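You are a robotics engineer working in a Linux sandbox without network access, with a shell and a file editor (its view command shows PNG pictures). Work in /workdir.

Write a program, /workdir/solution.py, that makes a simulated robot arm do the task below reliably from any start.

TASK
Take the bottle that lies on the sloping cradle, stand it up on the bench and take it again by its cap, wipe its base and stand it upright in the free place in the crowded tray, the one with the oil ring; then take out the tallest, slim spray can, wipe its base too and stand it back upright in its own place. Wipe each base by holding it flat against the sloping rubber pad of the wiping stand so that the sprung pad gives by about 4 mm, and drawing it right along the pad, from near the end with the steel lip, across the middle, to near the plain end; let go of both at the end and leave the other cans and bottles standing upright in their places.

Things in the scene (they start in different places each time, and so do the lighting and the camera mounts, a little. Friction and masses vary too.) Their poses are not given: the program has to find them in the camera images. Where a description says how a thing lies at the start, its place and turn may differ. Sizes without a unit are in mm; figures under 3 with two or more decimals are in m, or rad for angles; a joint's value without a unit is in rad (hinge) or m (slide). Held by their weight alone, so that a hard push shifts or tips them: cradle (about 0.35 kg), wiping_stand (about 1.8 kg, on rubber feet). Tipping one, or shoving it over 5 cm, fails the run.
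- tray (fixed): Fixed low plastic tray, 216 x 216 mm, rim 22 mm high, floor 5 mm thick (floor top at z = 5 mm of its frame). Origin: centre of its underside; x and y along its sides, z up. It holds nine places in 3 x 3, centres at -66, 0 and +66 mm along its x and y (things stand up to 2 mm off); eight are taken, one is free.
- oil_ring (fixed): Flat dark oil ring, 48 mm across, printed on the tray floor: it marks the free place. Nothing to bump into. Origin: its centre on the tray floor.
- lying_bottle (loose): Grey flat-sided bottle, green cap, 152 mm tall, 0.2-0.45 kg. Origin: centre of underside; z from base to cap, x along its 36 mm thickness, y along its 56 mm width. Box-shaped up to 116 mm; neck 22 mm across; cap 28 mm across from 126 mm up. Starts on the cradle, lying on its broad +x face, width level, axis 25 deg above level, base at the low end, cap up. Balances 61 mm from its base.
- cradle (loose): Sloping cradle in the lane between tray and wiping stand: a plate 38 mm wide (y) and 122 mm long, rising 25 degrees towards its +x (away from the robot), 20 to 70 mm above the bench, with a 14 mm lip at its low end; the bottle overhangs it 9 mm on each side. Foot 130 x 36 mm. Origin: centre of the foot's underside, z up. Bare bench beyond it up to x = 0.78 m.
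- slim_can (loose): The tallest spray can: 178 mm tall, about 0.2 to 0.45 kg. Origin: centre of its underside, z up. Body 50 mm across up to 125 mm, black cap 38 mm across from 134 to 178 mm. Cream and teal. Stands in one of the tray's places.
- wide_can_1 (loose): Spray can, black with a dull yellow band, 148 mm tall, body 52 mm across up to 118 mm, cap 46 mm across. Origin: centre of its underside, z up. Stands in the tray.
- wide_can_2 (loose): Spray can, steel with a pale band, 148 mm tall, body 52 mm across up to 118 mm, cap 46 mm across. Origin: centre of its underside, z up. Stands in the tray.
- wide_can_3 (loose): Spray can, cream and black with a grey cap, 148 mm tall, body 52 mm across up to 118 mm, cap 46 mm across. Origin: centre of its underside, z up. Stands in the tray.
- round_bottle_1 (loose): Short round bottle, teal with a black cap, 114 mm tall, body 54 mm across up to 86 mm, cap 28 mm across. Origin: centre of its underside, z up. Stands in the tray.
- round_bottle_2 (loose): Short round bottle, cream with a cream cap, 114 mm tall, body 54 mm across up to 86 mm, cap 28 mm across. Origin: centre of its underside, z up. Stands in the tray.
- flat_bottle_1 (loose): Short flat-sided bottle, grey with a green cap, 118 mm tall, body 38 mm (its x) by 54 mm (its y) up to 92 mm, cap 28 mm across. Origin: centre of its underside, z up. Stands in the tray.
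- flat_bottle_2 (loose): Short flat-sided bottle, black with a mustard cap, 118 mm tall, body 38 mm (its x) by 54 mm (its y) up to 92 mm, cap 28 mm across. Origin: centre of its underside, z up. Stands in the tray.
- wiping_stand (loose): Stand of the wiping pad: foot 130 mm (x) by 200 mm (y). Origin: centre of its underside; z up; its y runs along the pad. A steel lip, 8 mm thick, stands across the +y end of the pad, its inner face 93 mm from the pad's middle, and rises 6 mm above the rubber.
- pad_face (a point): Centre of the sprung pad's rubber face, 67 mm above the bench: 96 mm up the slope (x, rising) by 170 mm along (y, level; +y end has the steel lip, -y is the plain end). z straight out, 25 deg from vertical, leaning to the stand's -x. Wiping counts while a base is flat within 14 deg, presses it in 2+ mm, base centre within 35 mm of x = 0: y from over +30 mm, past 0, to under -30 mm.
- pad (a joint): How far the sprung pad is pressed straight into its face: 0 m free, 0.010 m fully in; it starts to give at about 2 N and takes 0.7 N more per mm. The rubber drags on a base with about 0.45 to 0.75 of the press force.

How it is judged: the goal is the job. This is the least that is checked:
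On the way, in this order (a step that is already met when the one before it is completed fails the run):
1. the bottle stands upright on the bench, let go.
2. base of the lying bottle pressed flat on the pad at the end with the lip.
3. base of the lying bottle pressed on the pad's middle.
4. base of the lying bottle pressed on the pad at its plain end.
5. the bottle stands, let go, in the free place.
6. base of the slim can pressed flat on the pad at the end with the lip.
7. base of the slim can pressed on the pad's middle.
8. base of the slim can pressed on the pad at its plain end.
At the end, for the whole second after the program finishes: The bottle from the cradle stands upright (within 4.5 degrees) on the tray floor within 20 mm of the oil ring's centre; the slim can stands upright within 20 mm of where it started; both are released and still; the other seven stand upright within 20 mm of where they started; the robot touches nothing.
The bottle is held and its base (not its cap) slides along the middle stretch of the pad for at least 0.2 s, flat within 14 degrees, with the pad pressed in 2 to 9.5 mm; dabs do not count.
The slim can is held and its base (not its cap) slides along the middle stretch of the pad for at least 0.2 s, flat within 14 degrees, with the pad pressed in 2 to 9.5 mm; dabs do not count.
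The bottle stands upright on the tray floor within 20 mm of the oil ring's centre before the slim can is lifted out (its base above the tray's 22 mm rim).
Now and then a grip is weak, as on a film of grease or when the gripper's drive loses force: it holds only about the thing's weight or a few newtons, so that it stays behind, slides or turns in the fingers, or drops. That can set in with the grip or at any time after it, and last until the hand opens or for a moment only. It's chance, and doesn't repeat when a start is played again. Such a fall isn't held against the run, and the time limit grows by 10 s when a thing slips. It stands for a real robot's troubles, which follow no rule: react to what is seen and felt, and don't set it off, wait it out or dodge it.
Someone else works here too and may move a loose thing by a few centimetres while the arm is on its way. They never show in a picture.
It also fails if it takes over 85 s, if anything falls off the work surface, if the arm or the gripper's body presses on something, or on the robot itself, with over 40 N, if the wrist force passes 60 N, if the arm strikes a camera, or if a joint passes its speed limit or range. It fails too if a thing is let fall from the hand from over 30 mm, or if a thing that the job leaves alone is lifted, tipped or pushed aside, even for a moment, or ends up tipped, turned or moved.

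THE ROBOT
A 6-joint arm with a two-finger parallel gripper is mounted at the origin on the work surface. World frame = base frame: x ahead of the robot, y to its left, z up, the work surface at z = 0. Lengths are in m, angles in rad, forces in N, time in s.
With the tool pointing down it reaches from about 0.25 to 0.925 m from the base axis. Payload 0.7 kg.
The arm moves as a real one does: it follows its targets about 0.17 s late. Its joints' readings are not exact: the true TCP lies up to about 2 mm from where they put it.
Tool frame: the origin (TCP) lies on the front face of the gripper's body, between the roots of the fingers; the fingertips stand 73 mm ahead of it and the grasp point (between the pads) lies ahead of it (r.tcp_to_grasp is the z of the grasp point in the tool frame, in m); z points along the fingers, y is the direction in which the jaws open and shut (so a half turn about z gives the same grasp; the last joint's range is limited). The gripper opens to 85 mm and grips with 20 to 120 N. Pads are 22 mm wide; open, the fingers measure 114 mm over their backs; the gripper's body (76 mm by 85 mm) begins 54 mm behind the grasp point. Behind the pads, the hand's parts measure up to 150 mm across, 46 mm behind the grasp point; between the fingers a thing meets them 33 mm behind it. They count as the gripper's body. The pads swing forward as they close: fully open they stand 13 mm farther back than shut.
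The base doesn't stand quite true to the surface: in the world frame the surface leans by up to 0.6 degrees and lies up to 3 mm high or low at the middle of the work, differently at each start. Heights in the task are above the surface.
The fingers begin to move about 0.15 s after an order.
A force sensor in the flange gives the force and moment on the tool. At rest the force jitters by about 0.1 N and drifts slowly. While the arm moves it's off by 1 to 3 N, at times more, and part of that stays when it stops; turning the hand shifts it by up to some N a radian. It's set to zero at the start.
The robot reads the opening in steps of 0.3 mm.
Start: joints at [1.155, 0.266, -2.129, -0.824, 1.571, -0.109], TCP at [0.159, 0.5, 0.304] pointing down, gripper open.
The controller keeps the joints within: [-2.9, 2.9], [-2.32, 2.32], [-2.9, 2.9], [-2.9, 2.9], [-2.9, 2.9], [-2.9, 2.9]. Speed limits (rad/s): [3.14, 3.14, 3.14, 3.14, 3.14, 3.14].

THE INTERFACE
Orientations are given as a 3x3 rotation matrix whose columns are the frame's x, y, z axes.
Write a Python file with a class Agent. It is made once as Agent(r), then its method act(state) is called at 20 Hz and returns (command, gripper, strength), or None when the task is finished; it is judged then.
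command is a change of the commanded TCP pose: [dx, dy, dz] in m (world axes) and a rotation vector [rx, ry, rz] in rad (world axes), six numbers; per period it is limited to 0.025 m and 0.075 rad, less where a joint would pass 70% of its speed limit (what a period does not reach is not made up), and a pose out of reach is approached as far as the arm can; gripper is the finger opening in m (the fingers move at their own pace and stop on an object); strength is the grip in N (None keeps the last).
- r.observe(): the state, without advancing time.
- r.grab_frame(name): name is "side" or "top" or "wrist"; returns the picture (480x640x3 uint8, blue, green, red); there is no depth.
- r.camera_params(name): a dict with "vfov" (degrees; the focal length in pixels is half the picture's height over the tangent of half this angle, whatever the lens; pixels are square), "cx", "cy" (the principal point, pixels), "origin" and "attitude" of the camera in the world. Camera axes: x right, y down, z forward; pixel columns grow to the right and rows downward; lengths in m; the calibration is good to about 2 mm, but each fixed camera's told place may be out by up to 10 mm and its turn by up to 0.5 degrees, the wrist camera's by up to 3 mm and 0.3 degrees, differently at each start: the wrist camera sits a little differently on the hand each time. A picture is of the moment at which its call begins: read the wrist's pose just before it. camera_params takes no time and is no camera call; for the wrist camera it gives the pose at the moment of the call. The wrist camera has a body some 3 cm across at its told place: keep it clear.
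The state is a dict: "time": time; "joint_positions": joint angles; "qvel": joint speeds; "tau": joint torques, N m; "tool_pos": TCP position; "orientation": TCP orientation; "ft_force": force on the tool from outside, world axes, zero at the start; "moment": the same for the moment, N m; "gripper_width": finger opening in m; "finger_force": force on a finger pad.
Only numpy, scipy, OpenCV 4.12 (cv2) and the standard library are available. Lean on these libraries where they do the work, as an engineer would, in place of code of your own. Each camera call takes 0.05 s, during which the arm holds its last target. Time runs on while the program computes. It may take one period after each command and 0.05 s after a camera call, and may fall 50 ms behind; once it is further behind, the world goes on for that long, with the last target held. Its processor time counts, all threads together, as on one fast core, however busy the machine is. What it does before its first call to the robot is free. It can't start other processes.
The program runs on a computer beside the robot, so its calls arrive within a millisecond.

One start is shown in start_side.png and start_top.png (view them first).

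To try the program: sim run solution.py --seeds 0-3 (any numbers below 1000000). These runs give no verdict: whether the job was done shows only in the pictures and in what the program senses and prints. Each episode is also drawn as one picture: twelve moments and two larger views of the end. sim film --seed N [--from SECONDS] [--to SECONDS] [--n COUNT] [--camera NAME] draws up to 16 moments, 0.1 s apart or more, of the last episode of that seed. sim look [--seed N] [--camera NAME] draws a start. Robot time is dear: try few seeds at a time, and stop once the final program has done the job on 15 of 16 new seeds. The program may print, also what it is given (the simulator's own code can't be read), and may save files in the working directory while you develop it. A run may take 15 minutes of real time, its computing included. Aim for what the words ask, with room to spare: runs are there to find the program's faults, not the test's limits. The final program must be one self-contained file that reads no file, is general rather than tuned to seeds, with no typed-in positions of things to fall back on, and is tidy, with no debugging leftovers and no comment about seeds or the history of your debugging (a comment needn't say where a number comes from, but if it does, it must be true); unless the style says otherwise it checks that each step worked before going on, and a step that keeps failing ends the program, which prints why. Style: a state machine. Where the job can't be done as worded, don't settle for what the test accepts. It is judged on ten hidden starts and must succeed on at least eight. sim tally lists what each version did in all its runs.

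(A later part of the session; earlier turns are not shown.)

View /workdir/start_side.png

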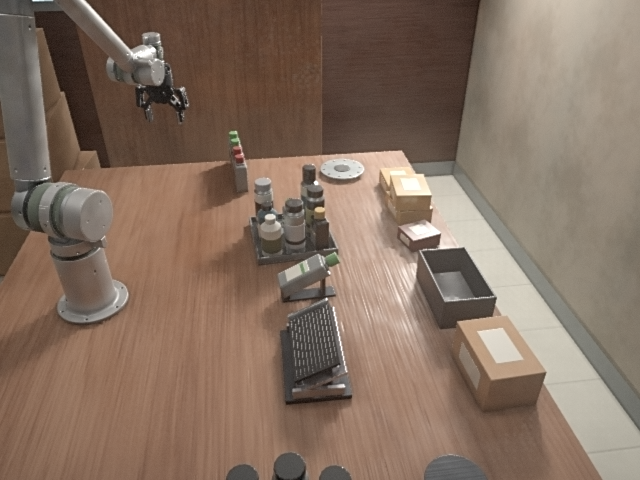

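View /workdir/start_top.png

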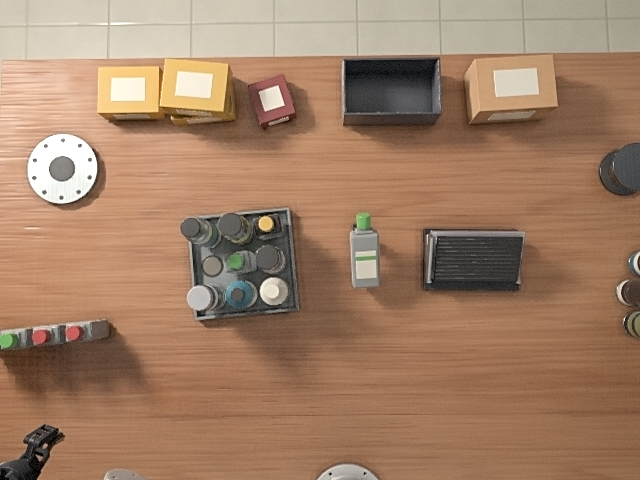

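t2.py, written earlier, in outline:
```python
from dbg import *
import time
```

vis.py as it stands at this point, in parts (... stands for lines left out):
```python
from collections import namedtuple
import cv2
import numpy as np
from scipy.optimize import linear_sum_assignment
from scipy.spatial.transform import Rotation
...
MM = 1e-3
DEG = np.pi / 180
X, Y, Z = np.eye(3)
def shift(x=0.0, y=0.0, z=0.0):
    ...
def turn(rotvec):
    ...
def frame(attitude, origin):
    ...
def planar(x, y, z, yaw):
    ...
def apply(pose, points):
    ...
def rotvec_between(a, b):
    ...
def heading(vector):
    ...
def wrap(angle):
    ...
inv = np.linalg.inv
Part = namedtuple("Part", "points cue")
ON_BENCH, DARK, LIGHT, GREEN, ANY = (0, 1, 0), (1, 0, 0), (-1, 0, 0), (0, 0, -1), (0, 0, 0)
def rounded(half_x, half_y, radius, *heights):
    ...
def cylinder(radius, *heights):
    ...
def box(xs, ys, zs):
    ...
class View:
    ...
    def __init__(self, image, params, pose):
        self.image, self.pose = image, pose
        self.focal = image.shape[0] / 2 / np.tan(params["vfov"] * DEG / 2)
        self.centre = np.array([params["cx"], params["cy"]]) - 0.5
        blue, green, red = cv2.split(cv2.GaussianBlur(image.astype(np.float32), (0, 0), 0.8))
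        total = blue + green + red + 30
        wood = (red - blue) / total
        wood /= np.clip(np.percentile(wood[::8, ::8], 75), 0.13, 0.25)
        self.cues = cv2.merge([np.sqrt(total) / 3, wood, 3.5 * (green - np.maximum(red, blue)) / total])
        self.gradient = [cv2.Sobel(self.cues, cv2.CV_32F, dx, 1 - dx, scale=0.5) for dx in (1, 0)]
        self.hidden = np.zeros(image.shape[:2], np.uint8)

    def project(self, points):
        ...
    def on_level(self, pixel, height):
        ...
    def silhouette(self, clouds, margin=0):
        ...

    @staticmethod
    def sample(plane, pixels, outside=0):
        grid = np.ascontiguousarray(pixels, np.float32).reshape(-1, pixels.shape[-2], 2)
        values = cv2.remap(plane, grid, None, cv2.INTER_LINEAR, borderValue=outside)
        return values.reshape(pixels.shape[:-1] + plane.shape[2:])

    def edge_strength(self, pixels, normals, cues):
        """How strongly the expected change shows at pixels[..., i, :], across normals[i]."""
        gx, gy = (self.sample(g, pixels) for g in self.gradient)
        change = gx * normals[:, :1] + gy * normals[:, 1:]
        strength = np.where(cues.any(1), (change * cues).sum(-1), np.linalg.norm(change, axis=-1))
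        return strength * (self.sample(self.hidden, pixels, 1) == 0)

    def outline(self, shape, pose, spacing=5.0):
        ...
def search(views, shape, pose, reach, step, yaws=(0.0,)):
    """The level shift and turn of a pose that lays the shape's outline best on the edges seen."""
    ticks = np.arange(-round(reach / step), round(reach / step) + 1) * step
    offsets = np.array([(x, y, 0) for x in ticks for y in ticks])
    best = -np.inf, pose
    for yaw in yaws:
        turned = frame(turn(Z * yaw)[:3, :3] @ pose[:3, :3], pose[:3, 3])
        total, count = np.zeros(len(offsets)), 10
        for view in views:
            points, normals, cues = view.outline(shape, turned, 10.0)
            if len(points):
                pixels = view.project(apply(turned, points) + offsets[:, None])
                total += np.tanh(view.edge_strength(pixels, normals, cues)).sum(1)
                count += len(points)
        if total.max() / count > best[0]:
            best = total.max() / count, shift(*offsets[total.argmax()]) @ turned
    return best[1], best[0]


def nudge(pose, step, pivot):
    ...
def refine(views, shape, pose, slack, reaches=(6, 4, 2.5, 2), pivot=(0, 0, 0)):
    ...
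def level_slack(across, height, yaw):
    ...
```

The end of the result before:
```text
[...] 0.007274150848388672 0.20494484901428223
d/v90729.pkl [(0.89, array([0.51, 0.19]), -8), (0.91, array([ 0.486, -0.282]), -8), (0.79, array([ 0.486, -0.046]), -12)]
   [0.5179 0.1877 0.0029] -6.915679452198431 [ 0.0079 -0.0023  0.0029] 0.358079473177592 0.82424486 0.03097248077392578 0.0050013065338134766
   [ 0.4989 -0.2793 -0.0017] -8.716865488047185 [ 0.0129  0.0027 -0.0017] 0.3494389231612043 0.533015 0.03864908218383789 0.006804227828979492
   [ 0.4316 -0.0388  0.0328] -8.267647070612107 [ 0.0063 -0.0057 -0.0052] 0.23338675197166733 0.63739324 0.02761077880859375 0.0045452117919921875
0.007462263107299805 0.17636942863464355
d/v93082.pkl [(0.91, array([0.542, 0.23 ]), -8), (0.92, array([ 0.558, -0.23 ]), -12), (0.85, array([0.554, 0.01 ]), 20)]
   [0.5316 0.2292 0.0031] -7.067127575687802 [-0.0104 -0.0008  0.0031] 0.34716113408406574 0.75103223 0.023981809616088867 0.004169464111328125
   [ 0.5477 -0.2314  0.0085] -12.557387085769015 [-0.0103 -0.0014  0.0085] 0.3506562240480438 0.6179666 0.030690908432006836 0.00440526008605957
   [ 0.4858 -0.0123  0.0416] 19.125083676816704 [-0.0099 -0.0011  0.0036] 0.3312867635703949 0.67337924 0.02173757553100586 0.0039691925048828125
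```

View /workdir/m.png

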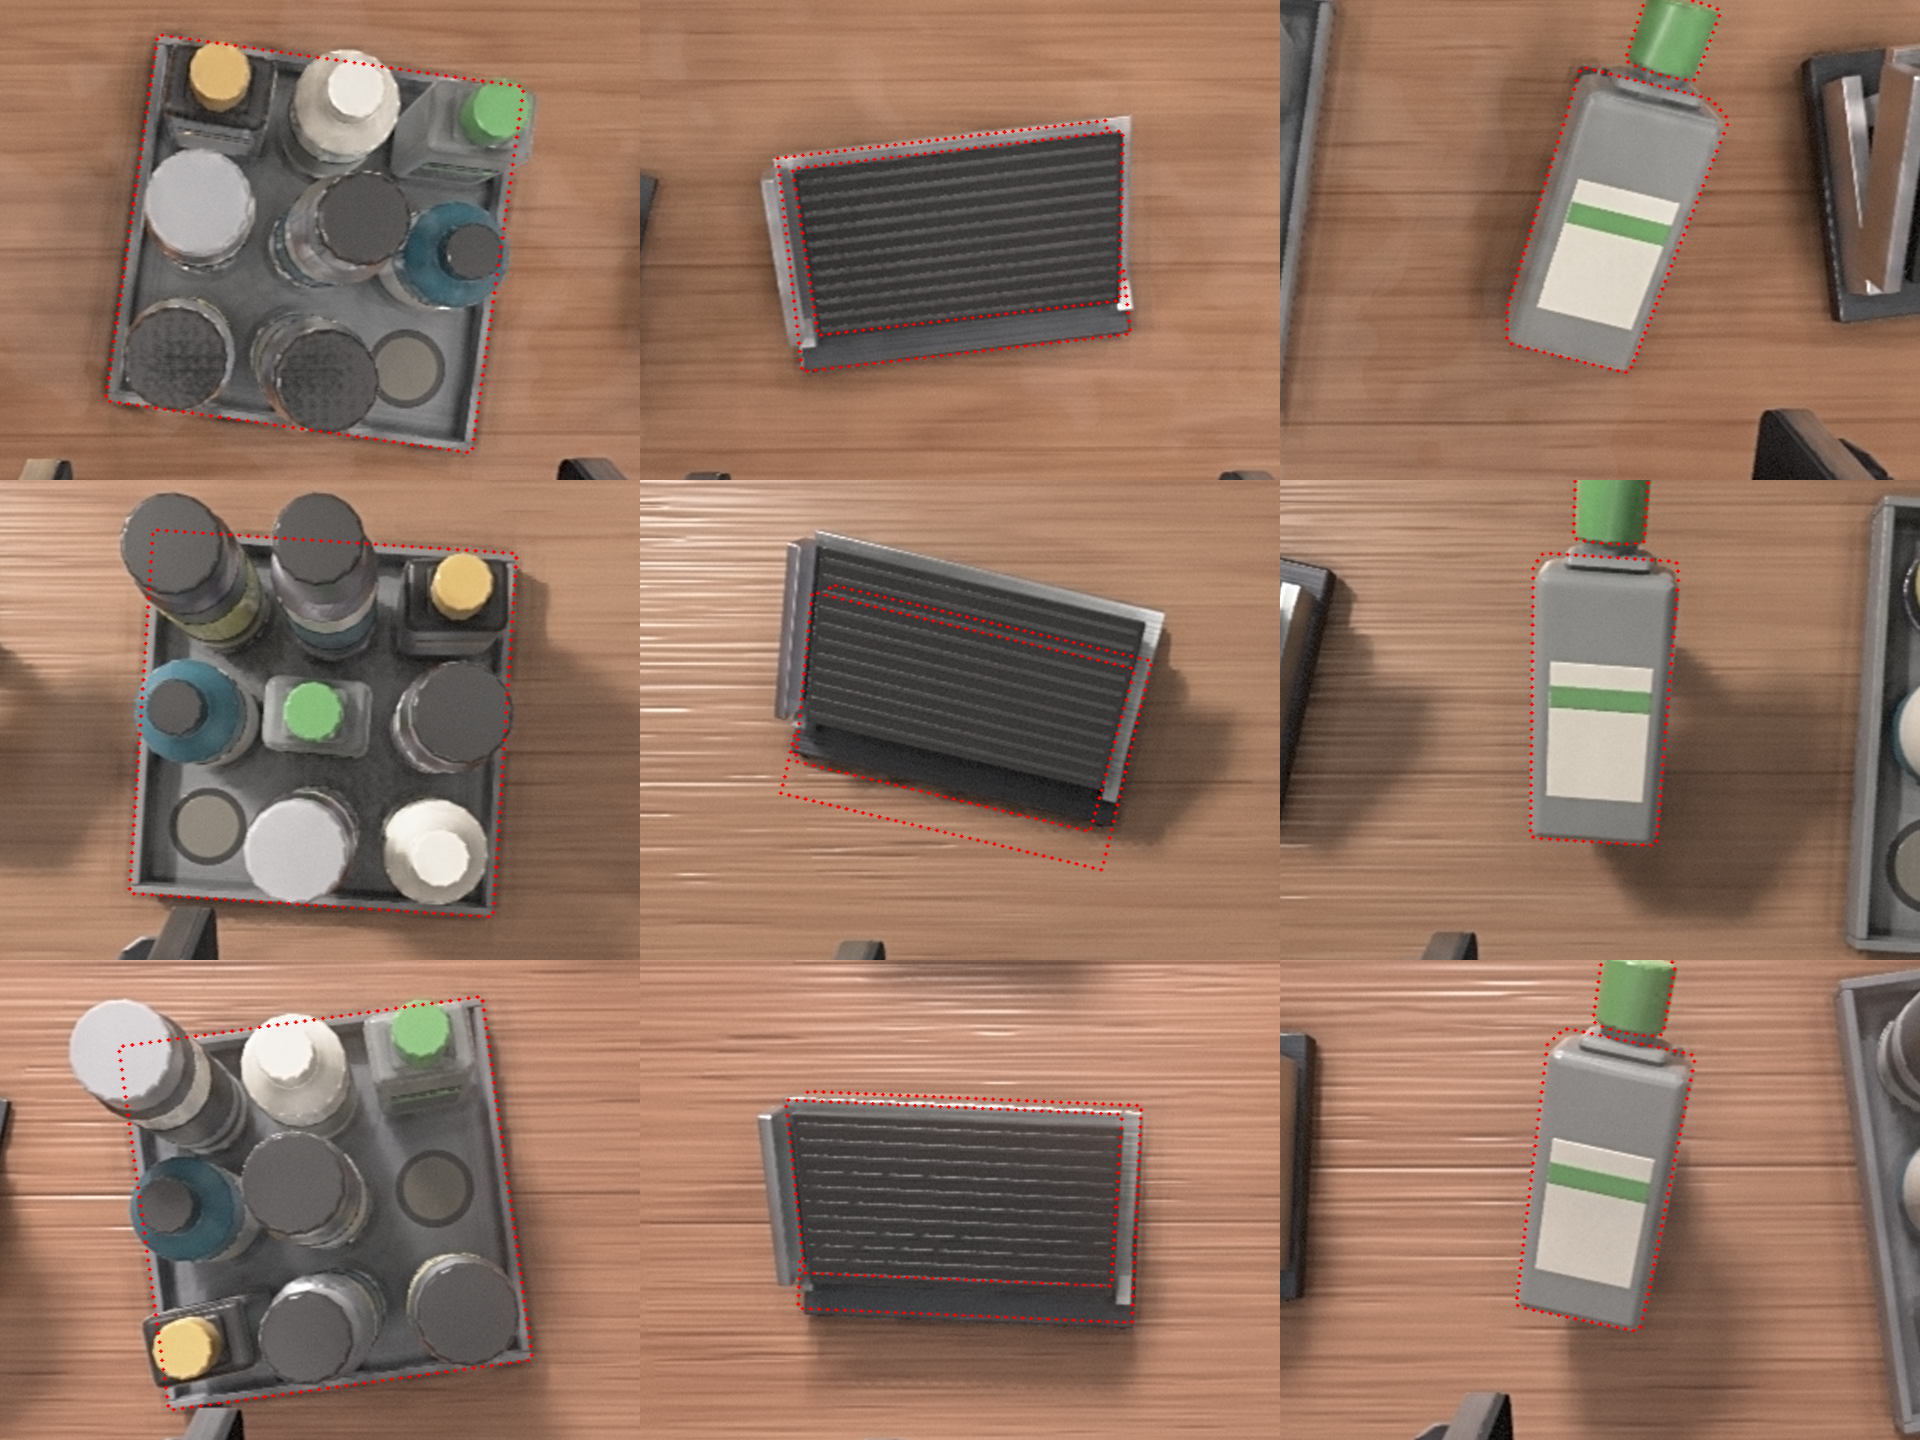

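```bash
cd /workdir; python3 - <<'E'
s=open('vis.py').read()
s=s.replace("""        self.gradient = [cv2.Sobel(self.cues, cv2.CV_32F, dx, 1 - dx, scale=0.5) for dx in (1, 0)]
""","")
s=s.replace("""    def edge_strength(self, pixels, normals, cues):""","""    def edge_strength(self, pixels, normals, cues, span=1.0):""")
s=s.replace("""        gx, gy = (self.sample(g, pixels) for g in self.gradient)
        change = gx * normals[:, :1] + gy * normals[:, 1:]
""","""        change = 2 * (self.sample(self.cues, pixels + span * normals) - self.sample(self.cues, pixels - span * normals))
""")
s=s.replace("np.tanh(view.edge_strength(pixels, normals, cues))","np.tanh(view.edge_strength(pixels, normals, cues, 2.0))")
s=s.replace("""        self.hidden = np.zeros(image.shape[:2], np.uint8)
""","""        self.hidden = np.ones(image.shape[:2], np.uint8)
        self.hidden[4:-4, 4:-4] = 0
""")
open('vis.py','w').write(s)
E
cat > t3.py <<'E'
from t2 import *
def padface(side):
    p=rounded(11,18.75,3,0); return np.c_[p[:,0],np.full(len(p),side*.0427),p[:,1]+.060-.01875]
FING=[Part(padface(s),DARK) for s in(1,-1)]
I=[]
for f in sorted(glob.glob('d/v*.pkl')):
    D=pickle.load(open(f,'rb'));print(f)
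    for d in D[2:5]:
        v=mk(d);T=frame(d[2]['orientation'],d[2]['tool_pos']);v.pose=inv(T)@v.pose
        v.hidden[440:]=1
        T1,s=search([v],FING,np.eye(4),.004,.0005)
        T2,q=refine([v],FING,T1,np.eye(6)[:3]*.003);print(T2[:3,3]*1000,s,q,d[2]['gripper_width'])
        if d is D[2]: I.append(draw(v,[(FING,T2)],c=(370,400),w=460,out=(960,320)))
mont(I,'m.png',2)
D=pickle.load(open('d/v0.pkl','rb'))
W=[mk(d) for d in D[4:7]]
T,q=refine(W[1:],STAND[:1],planar(.5508,-.2777,0,6.6*DEG),level_slack(.01,.01,.1));print(T,q)
S=[Part(apply(PAD,box((-48,48),(-85,85),(0,))),DARK),Part(apply(PAD,box((-52,52),(93,101),(6,))),ON_BENCH),Part(apply(PAD,box((-56,56),(-93,93),(-8,))),ON_BENCH),Part(box((-65,65),(-100,100),(12,)),ON_BENCH)]
J=[]
for v in W+[mk(D[1])]:
    c=v.project(apply(T,[0,0,.05]));w=340 if len(J)<3 else 180
    im=draw(v,[],c=c,w=w,out=(960,720))
    for p,col in zip(S,((0,0,255),(0,255,0),(255,0,0),(0,255,255))):
        h=cv2.convexHull(((v.project(apply(T,p.points))-c)*960/w+(480,360)).astype(np.int32));cv2.polylines(im,[h],True,col,1)
    J.append(im)
mont(J,'m2.png',2)
E
python3 t3.py
```

View /workdir/m.png

View /workdir/m2.png

```text
d/v0.pkl
[-0.149   1.0721 -2.6762] 0.47375025991666114 0.6343501 0.08549999999999999
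[-0.5366  1.1135 -2.1012] 0.5695948196669757 0.59897107 0.08489999999999999
[-0.5808  1.1813 -1.9234] 0.5523636381504899 0.6079549 0.08489999999999999
d/v61097.pkl
[ 2.6322  0.2335 -2.3521] 0.5340141361042604 0.6899361 0.08549999999999999
[ 1.8428  1.4247 -1.1119] 0.644981254965572 0.68187463 0.08489999999999999
[ 1.9226  1.4216 -1.1023] 0.6229965080649166 0.6750399 0.08489999999999999
d/v65747.pkl
[-0.0703 -2.2794 -3.3239] 0.38291659597623146 0.6926953 0.08549999999999999
[-1.9393 -1.5496 -1.1071] 0.6052914635609772 0.71797884 0.08489999999999999
[-1.1892 -1.1408 -2.6744] 0.5133766562251721 0.70487857 0.08489999999999999
d/v71826.pkl
[ 1.5499  0.1893 -3.2143] 0.474105608665337 0.62404585 0.08549999999999999
[ 1.4657  0.1698 -2.7612] 0.5328087240962659 0.52700514 0.08489999999999999
[ 1.4123  0.2639 -2.4799] 0.529129254615913 0.58452183 0.08489999999999999
d/v90729.pkl
[ 1.9844  0.0295 -0.0575] 0.6009279024803033 0.4962501 0.08549999999999999
[ 1.6486  0.1543 -0.8748] 0.693037324032541 0.49745083 0.08489999999999999
[ 1.7128  0.1407 -0.9066] 0.6523964445469743 0.5063645 0.08489999999999999
d/v93082.pkl
[-0.8533  0.256  -2.5819] 0.5423613726082495 0.54892564 0.08549999999999999
[-1.0764  0.2866 -2.1106] 0.531086032673464 0.5283883 0.08489999999999999
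[-1.1058  0.3448 -2.0219] 0.5287805654234805 0.5154948 0.08489999999999999
[[ 0.9929 -0.1193  0.      0.5497]
 [ 0.1193  0.9929  0.     -0.2777]
 [ 0.      0.      1.      0.0029]
 [ 0.      0.      0.      1.    ]] 0.78202397
```

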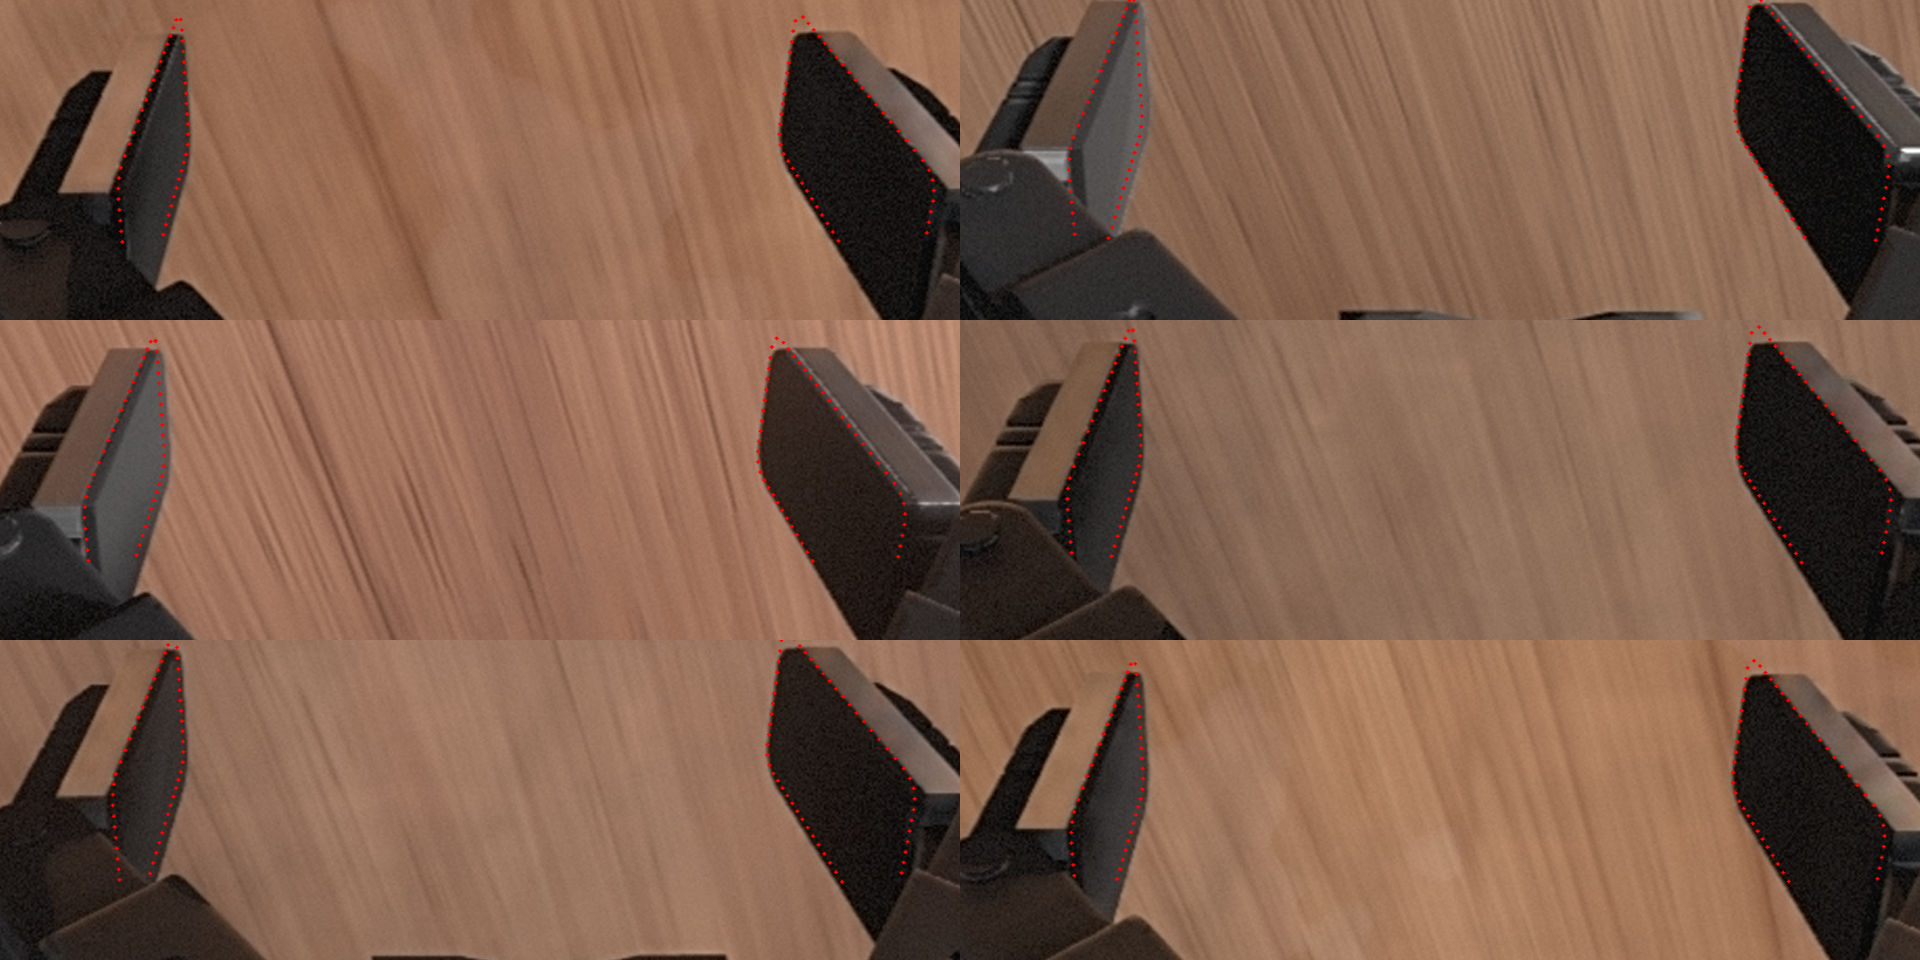

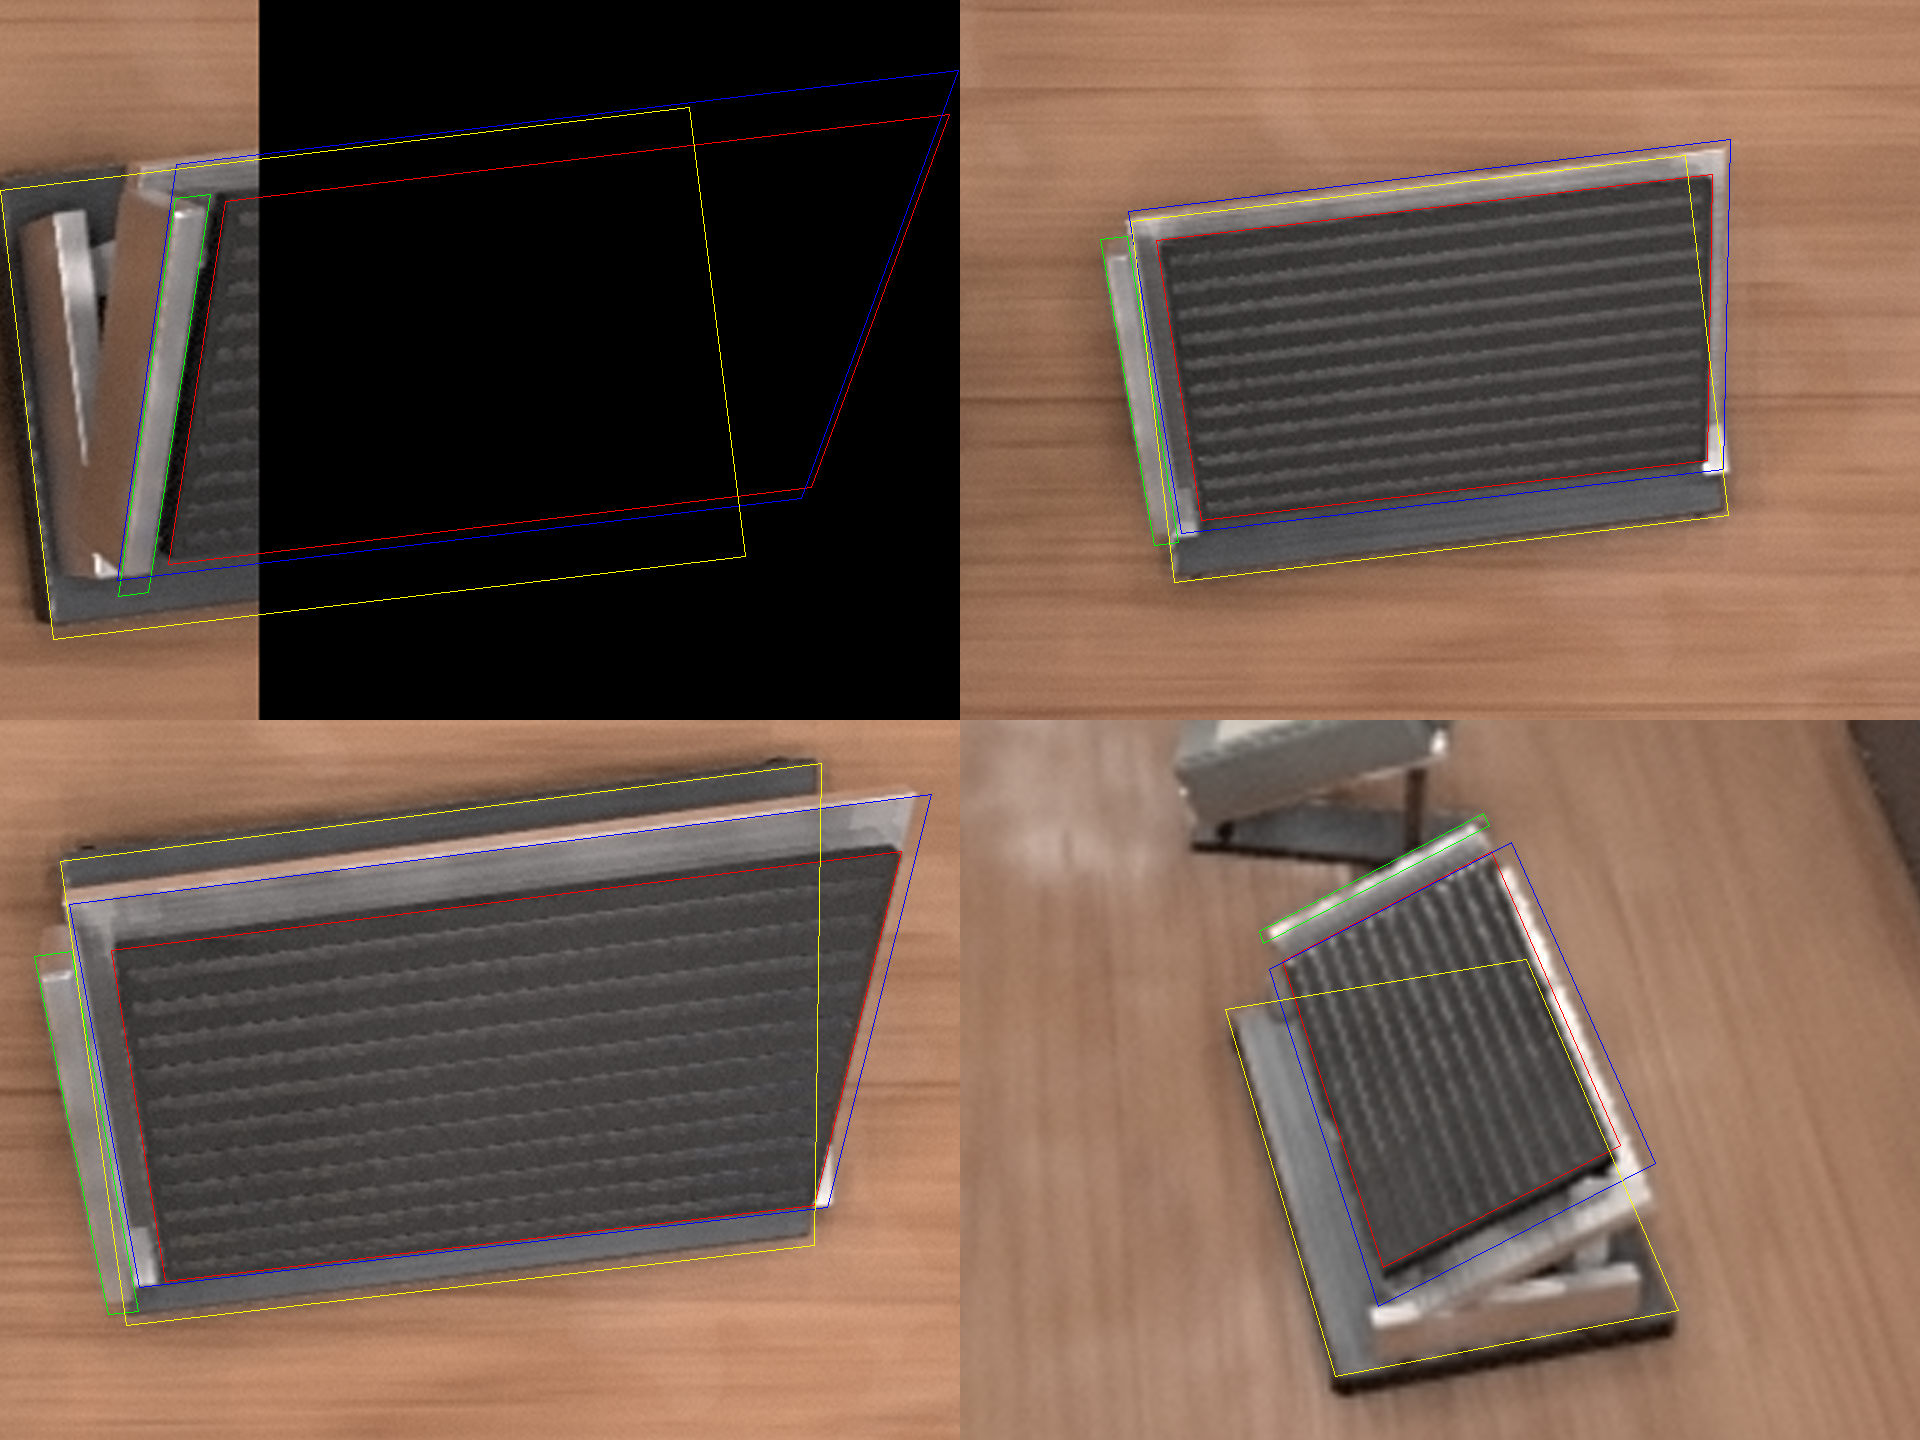

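```bash
cd /workdir; cat > t4.py <<'E'
from t2 import *
def finger(side,tip=.0585,y0=42.6):
    p=rounded(11,25,2.5,side*y0,side*(y0+7)); return np.c_[p[:,0],p[:,2],p[:,1]+tip-.025]
I=[]
for tip,y0 in((.0585,42.6),(.0595,42.3)):
  FING=[Part(finger(s,tip,y0),(.3,1,0)) for s in(1,-1)];A=[]
  for f in sorted(glob.glob('d/v*.pkl')):
    D=pickle.load(open(f,'rb'));o=[]
    for d in D[2:6]:
        v=mk(d);T=frame(d[2]['orientation'],d[2]['tool_pos']);v.pose=inv(T)@v.pose
        v.hidden[430:]=1
        T1,s=search([v],FING,np.eye(4),.004,.0005)
        T2,q=refine([v],FING,T1,np.eye(6)[:3]*.003);o+=[*T2[:3,3]*1000,q]
        if d is D[2] and len(I)<6: I.append(draw(v,[(FING,T2)],c=(370,400),w=460,out=(960,320)))
    print(np.round(o,1));A.append(o)
  print(np.mean(A,0).round(1))
mont(I,'m.png',2)
STAND=[Part(apply(PAD,box((-48,48),(93,101),(-10,6))),ON_BENCH),Part(apply(PAD,box((-48,48),(-85,85),(0,))),DARK),Part(apply(PAD,box((-55,55),(-92,92),(-11,-20))),ON_BENCH),Part(box((-65,65),(-100,100),(2,10)),ON_BENCH)]
# tray
KINDS=[('ring',24,5,None),('slim',19,183,0),('wide',23,153,0),('wide',23,153,0),('wide',23,153,0),('round',14,119,0),('round',14,119,0),('flat',14,123,0),('flat',14,123,0)]
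J=[]
for f in sorted(glob.glob('d/v*.pkl')):
    D=pickle.load(open(f,'rb'));v=mk(D[0]);o=survey(v);W=[mk(d) for d in D[3:8]]
    for w in W: w.hidden[335:,:240]=1;w.hidden[335:,500:]=1
    T=o[0][1]; ws=[W[0],W[4]] if T[1,3]>0 else [W[2],W[3]]
    S=o[1][1]; ss=[W[0],W[4]] if S[1,3]>0 else [W[2],W[3]]
    for s_ in ss:
        S1,s=search([s_],STAND,S,.04,.004,np.arange(-6,7,3)*DEG);S2,q=refine([s_],STAND,S1,level_slack(.01,.004,.1));print('stand',S2[:3,3],heading(S2[:,0])/DEG,s,q)
    T,s=search(ws[:1],TRAY,T,.024,.003,np.arange(-4,5,2)*DEG)
    for vv in (ws[:1],ws[1:],ws): T2,q=refine(vv,TRAY,T,level_slack(.01,.004,.1));print('tray',T2[:3,3],heading(T2[:,0])/DEG,q)
    T=T2;t=time.time()
    slots=[T@shift(x*.066,y*.066) for x in(1,0,-1) for y in(1,0,-1)]
    sc={};ps={}
    for k,r,h,_ in KINDS:
        if k in sc: continue
        sh=[Part(cylinder(r,h),ANY)] if k!='ring' else [Part(cylinder(20,h),LIGHT),Part(cylinder(24,h),DARK)]
        res=[search(ws,sh,s,.003,.0015) for s in slots]; sc[k]=[x[1] for x in res];ps[k]=[(sh,x[0]) for x in res]
        print(k.ljust(6),np.round(sc[k],2))
    a,b=linear_sum_assignment(-np.array([sc[k[0]] for k in KINDS]).T);print([KINDS[j][0] for j in b],time.time()-t)
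    J.append(draw(ws[0],[ps[KINDS[j][0]][i] for i,j in zip(a,b)],c=ws[0].project(apply(T,[0,0,.07])),w=400))
mont(J,'m2.png')
E
python3 t4.py
```

View /workdir/m.png

View /workdir/m2.png

```text
[-0.3  1.4 -2.4  0.6 -0.4  1.5 -1.6  0.6 -0.3  1.5 -1.4  0.6 -0.2  1.3 -1.1  0.5]
[ 2.7  1.2 -0.4  0.6  1.7  0.9  0.6  0.7  3.   0.9  0.8  0.5  2.2  0.9  0.9  0.5]
[ 0.7 -1.7 -0.5  0.5  0.2 -2.1 -1.3  0.5 -0.2 -2.1 -1.3  0.5  0.2 -2.  -1.1  0.5]
[ 1.3  0.5 -2.9  0.6  1.2  0.6 -2.1  0.6  1.2  0.5 -1.8  0.6  1.3  0.5 -1.4  0.6]
[1.6 0.5 0.6 0.6 1.3 0.6 1.6 0.6 1.4 0.6 1.7 0.6 1.4 0.4 2.1 0.6]
[-1.2  0.9 -1.3  0.6 -1.2  0.8  0.1  0.5 -1.1  0.8  0.   0.5 -1.1  0.8  0.   0.5]
[ 0.8  0.5 -1.1  0.6  0.5  0.4 -0.5  0.6  0.7  0.4 -0.3  0.5  0.6  0.3 -0.1  0.5]
[ 0.1  1.3 -4.2  0.6  0.1  1.3 -3.5  0.6  0.1  1.3 -3.3  0.6  0.3  1.2 -2.9  0.6]
[ 3.2  1.1 -2.2  0.6  2.5  0.8 -1.1  0.6  3.5  0.8 -1.1  0.6  3.4  0.9 -0.8  0.5]
[ 1.1 -1.8 -2.3  0.5  1.  -2.2 -3.1  0.6  2.3 -3.3  1.2  0.5  0.9 -2.1 -3.   0.6]
[ 1.8  0.4 -4.7  0.6  1.6  0.5 -3.9  0.6  1.7  0.4 -3.7  0.6  1.7  0.4 -3.2  0.6]
[ 2.1  0.4 -1.3  0.6  1.8  0.5 -0.3  0.6  1.8  0.5 -0.2  0.6  1.9  0.3  0.3  0.6]
[-0.7  0.8 -3.2  0.6 -0.7  0.7 -1.8  0.5 -0.7  0.7 -1.8  0.5 -0.6  0.6 -1.9  0.5]
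[ 1.3  0.4 -3.   0.6  1.1  0.3 -2.3  0.6  1.5  0.1 -1.5  0.5  1.3  0.2 -1.9  0.6]
stand [ 0.5495 -0.2775  0.0029] 6.538407216681098 0.5217650999505836 0.71932644
stand [ 0.5516 -0.2773  0.0032] 6.757160916883658 0.44043987153342407 0.5850264
tray [0.5429 0.1813 0.0064] -8.011448356997251 0.8346052
tray [0.5434 0.1813 0.0061] -8.035698398619937 0.6953227
tray [0.5432 0.1813 0.0064] -8.00096534756132 0.7714044
ring   [ 0.01  0.07  0.04  0.1   0.2  -0.    0.    0.06  0.61]
slim   [0.41 0.35 0.17 0.49 0.66 0.2  0.4  0.42 0.28]
wide   [0.47 0.4  0.31 0.8  0.47 0.29 0.68 0.73 0.29]
round  [0.82 0.57 0.69 0.08 0.35 0.73 0.37 0.43 0.35]
flat   [0.82 0.57 0.67 0.07 0.38 0.7  0.38 0.45 0.35]
['flat', 'flat', 'round', 'wide', 'slim', 'round', 'wide', 'wide', 'ring'] 0.040877580642700195
stand [0.5654 0.2752 0.0043] -13.342219203903587 0.3196053105359637 0.44488046
stand [0.5578 0.2818 0.    ] -13.143375749038068 0.33868640402088995 0.4966345
tray [ 0.5404 -0.2083 -0.0008] -3.6707689765961953 0.78451174
tray [ 0.5409 -0.2051 -0.0018] -3.6211999823773686 0.59413034
tray [ 0.5406 -0.2064 -0.0012] -3.6307020702815636 0.5740804
ring   [0.21 0.17 0.15 0.06 0.07 0.14 0.73 0.07 0.04]
slim   [0.2  0.62 0.25 0.36 0.46 0.38 0.46 0.41 0.36]
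wide   [0.66 0.5  0.35 0.44 0.49 0.66 0.49 0.68 0.4 ]
round  [0.28 0.4  0.77 0.68 0.69 0.32 0.46 0.1  0.6 ]
flat   [0.28 0.39 0.72 0.66 0.68 0.3  0.44 0.1  0.52]
['wide', 'slim', 'round', 'flat', 'flat', 'wide', 'ring', 'wide', 'round'] 0.04061460494995117
stand [ 0.5511  0.2983 -0.0045] -2.1082345142985797 0.4685916435427782 0.49344185
stand [ 0.5523  0.2917 -0.0056] -2.228028564088425 0.45648091275927044 0.5171211
tray [ 0.5391 -0.1844  0.0024] 7.95252072017961 0.75964946
tray [ 0.5404 -0.1873  0.0024] 7.991416299972339 0.52905387
tray [ 0.5396 -0.1844  0.0027] 7.841120829232547 0.5500439
ring   [ 0.12  0.2   0.08  0.12  0.06  0.5   0.12  0.14 -0.01]
slim   [0.28 0.26 0.27 0.33 0.41 0.36 0.37 0.61 0.34]
wide   [0.69 0.36 0.36 0.4  0.55 0.4  0.5  0.49 0.65]
round  [0.31 0.52 0.58 0.61 0.21 0.4  0.75 0.35 0.19]
flat   [0.33 0.56 0.63 0.62 0.2  0.38 0.77 0.34 0.19]
['wide', 'flat', 'flat', 'round', 'wide', 'ring', 'round', 'slim', 'wide'] 0.03965401649475098
stand [0.5931 0.1584 0.001 ] -9.88185986457435 0.419502669465756 0.48122862
stand [0.5818 0.1793 0.0009] -9.677906409395671 0.3715869560443535 0.44437957
tray [ 0.5942 -0.3081  0.0015] 1.5904650642226321 0.67587775
tray [ 0.5965 -0.3097  0.0013] 1.6559757485853703 0.665565
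tray [ 0.5958 -0.3084  0.0018] 1.2718215463368638 0.61153656
ring   [ 0.09  0.08  0.07 -0.02  0.07  0.14  0.11  0.46  0.12]
slim   [0.18 0.13 0.14 0.4  0.59 0.19 0.4  0.45 0.17]
wide   [0.29 0.71 0.61 0.45 0.48 0.26 0.62 0.35 0.28]
round  [0.72 0.34 0.33 0.68 0.42 0.63 0.24 0.37 0.78]
flat   [0.72 0.34 0.32 0.65 0.41 0.64 0.25 0.39 0.81]
['round', 'wide', 'wide', 'round', 'slim', 'flat', 'wide', 'ring', 'flat'] 0.03835320472717285
stand [ 0.4976 -0.2859  0.0039] -9.130541122561732 0.5236744783362564 0.69785446
stand [ 0.4981 -0.2849  0.0051] -9.0382698142269 0.38962645757765996 0.5840985
tray [0.5179 0.1877 0.0026] -6.9062145672406885 0.82028353
tray [0.5185 0.1878 0.0024] -6.802586781340618 0.72465163
tray [0.5182 0.1877 0.0025] -6.85273722866105 0.77673006
ring   [0.06 0.06 0.73 0.14 0.02 0.09 0.01 0.08 0.08]
slim   [0.29 0.28 0.21 0.55 0.33 0.68 0.33 0.38 0.2 ]
wide   [0.36 0.33 0.18 0.52 0.54 0.38 0.65 0.43 0.71]
round  [0.67 0.68 0.44 0.83 0.21 0.36 0.12 0.75 0.3 ]
flat   [0.67 0.69 0.42 0.83 0.17 0.36 0.09 0.76 0.28]
['round', 'flat', 'ring', 'round', 'wide', 'slim', 'wide', 'flat', 'wide'] 0.02837085723876953
stand [ 0.5472 -0.233  -0.0011] -12.8555587055903 0.4584063016451322 0.629679
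stand [ 0.5515 -0.2339 -0.0008] -12.901723138387402 0.4483813570256819 0.497884
tray [0.5317 0.2292 0.0029] -7.056566923050214 0.7463155
tray [0.5361 0.2282 0.0031] -6.939001765166327 0.7110162
tray [0.5317 0.2289 0.0028] -6.945094382529881 0.5370461
ring   [0.48 0.05 0.12 0.16 0.12 0.15 0.05 0.02 0.08]
slim   [0.28 0.27 0.24 0.38 0.45 0.54 0.52 0.39 0.36]
wide   [0.28 0.35 0.58 0.5  0.56 0.47 0.51 0.45 0.67]
round  [0.5  0.56 0.3  0.6  0.2  0.37 0.75 0.59 0.29]
flat   [0.51 0.61 0.3  0.6  0.21 0.38 0.77 0.6  0.28]
['ring', 'flat', 'wide', 'round', 'wide', 'slim', 'flat', 'round', 'wide'] 0.028420448303222656
```

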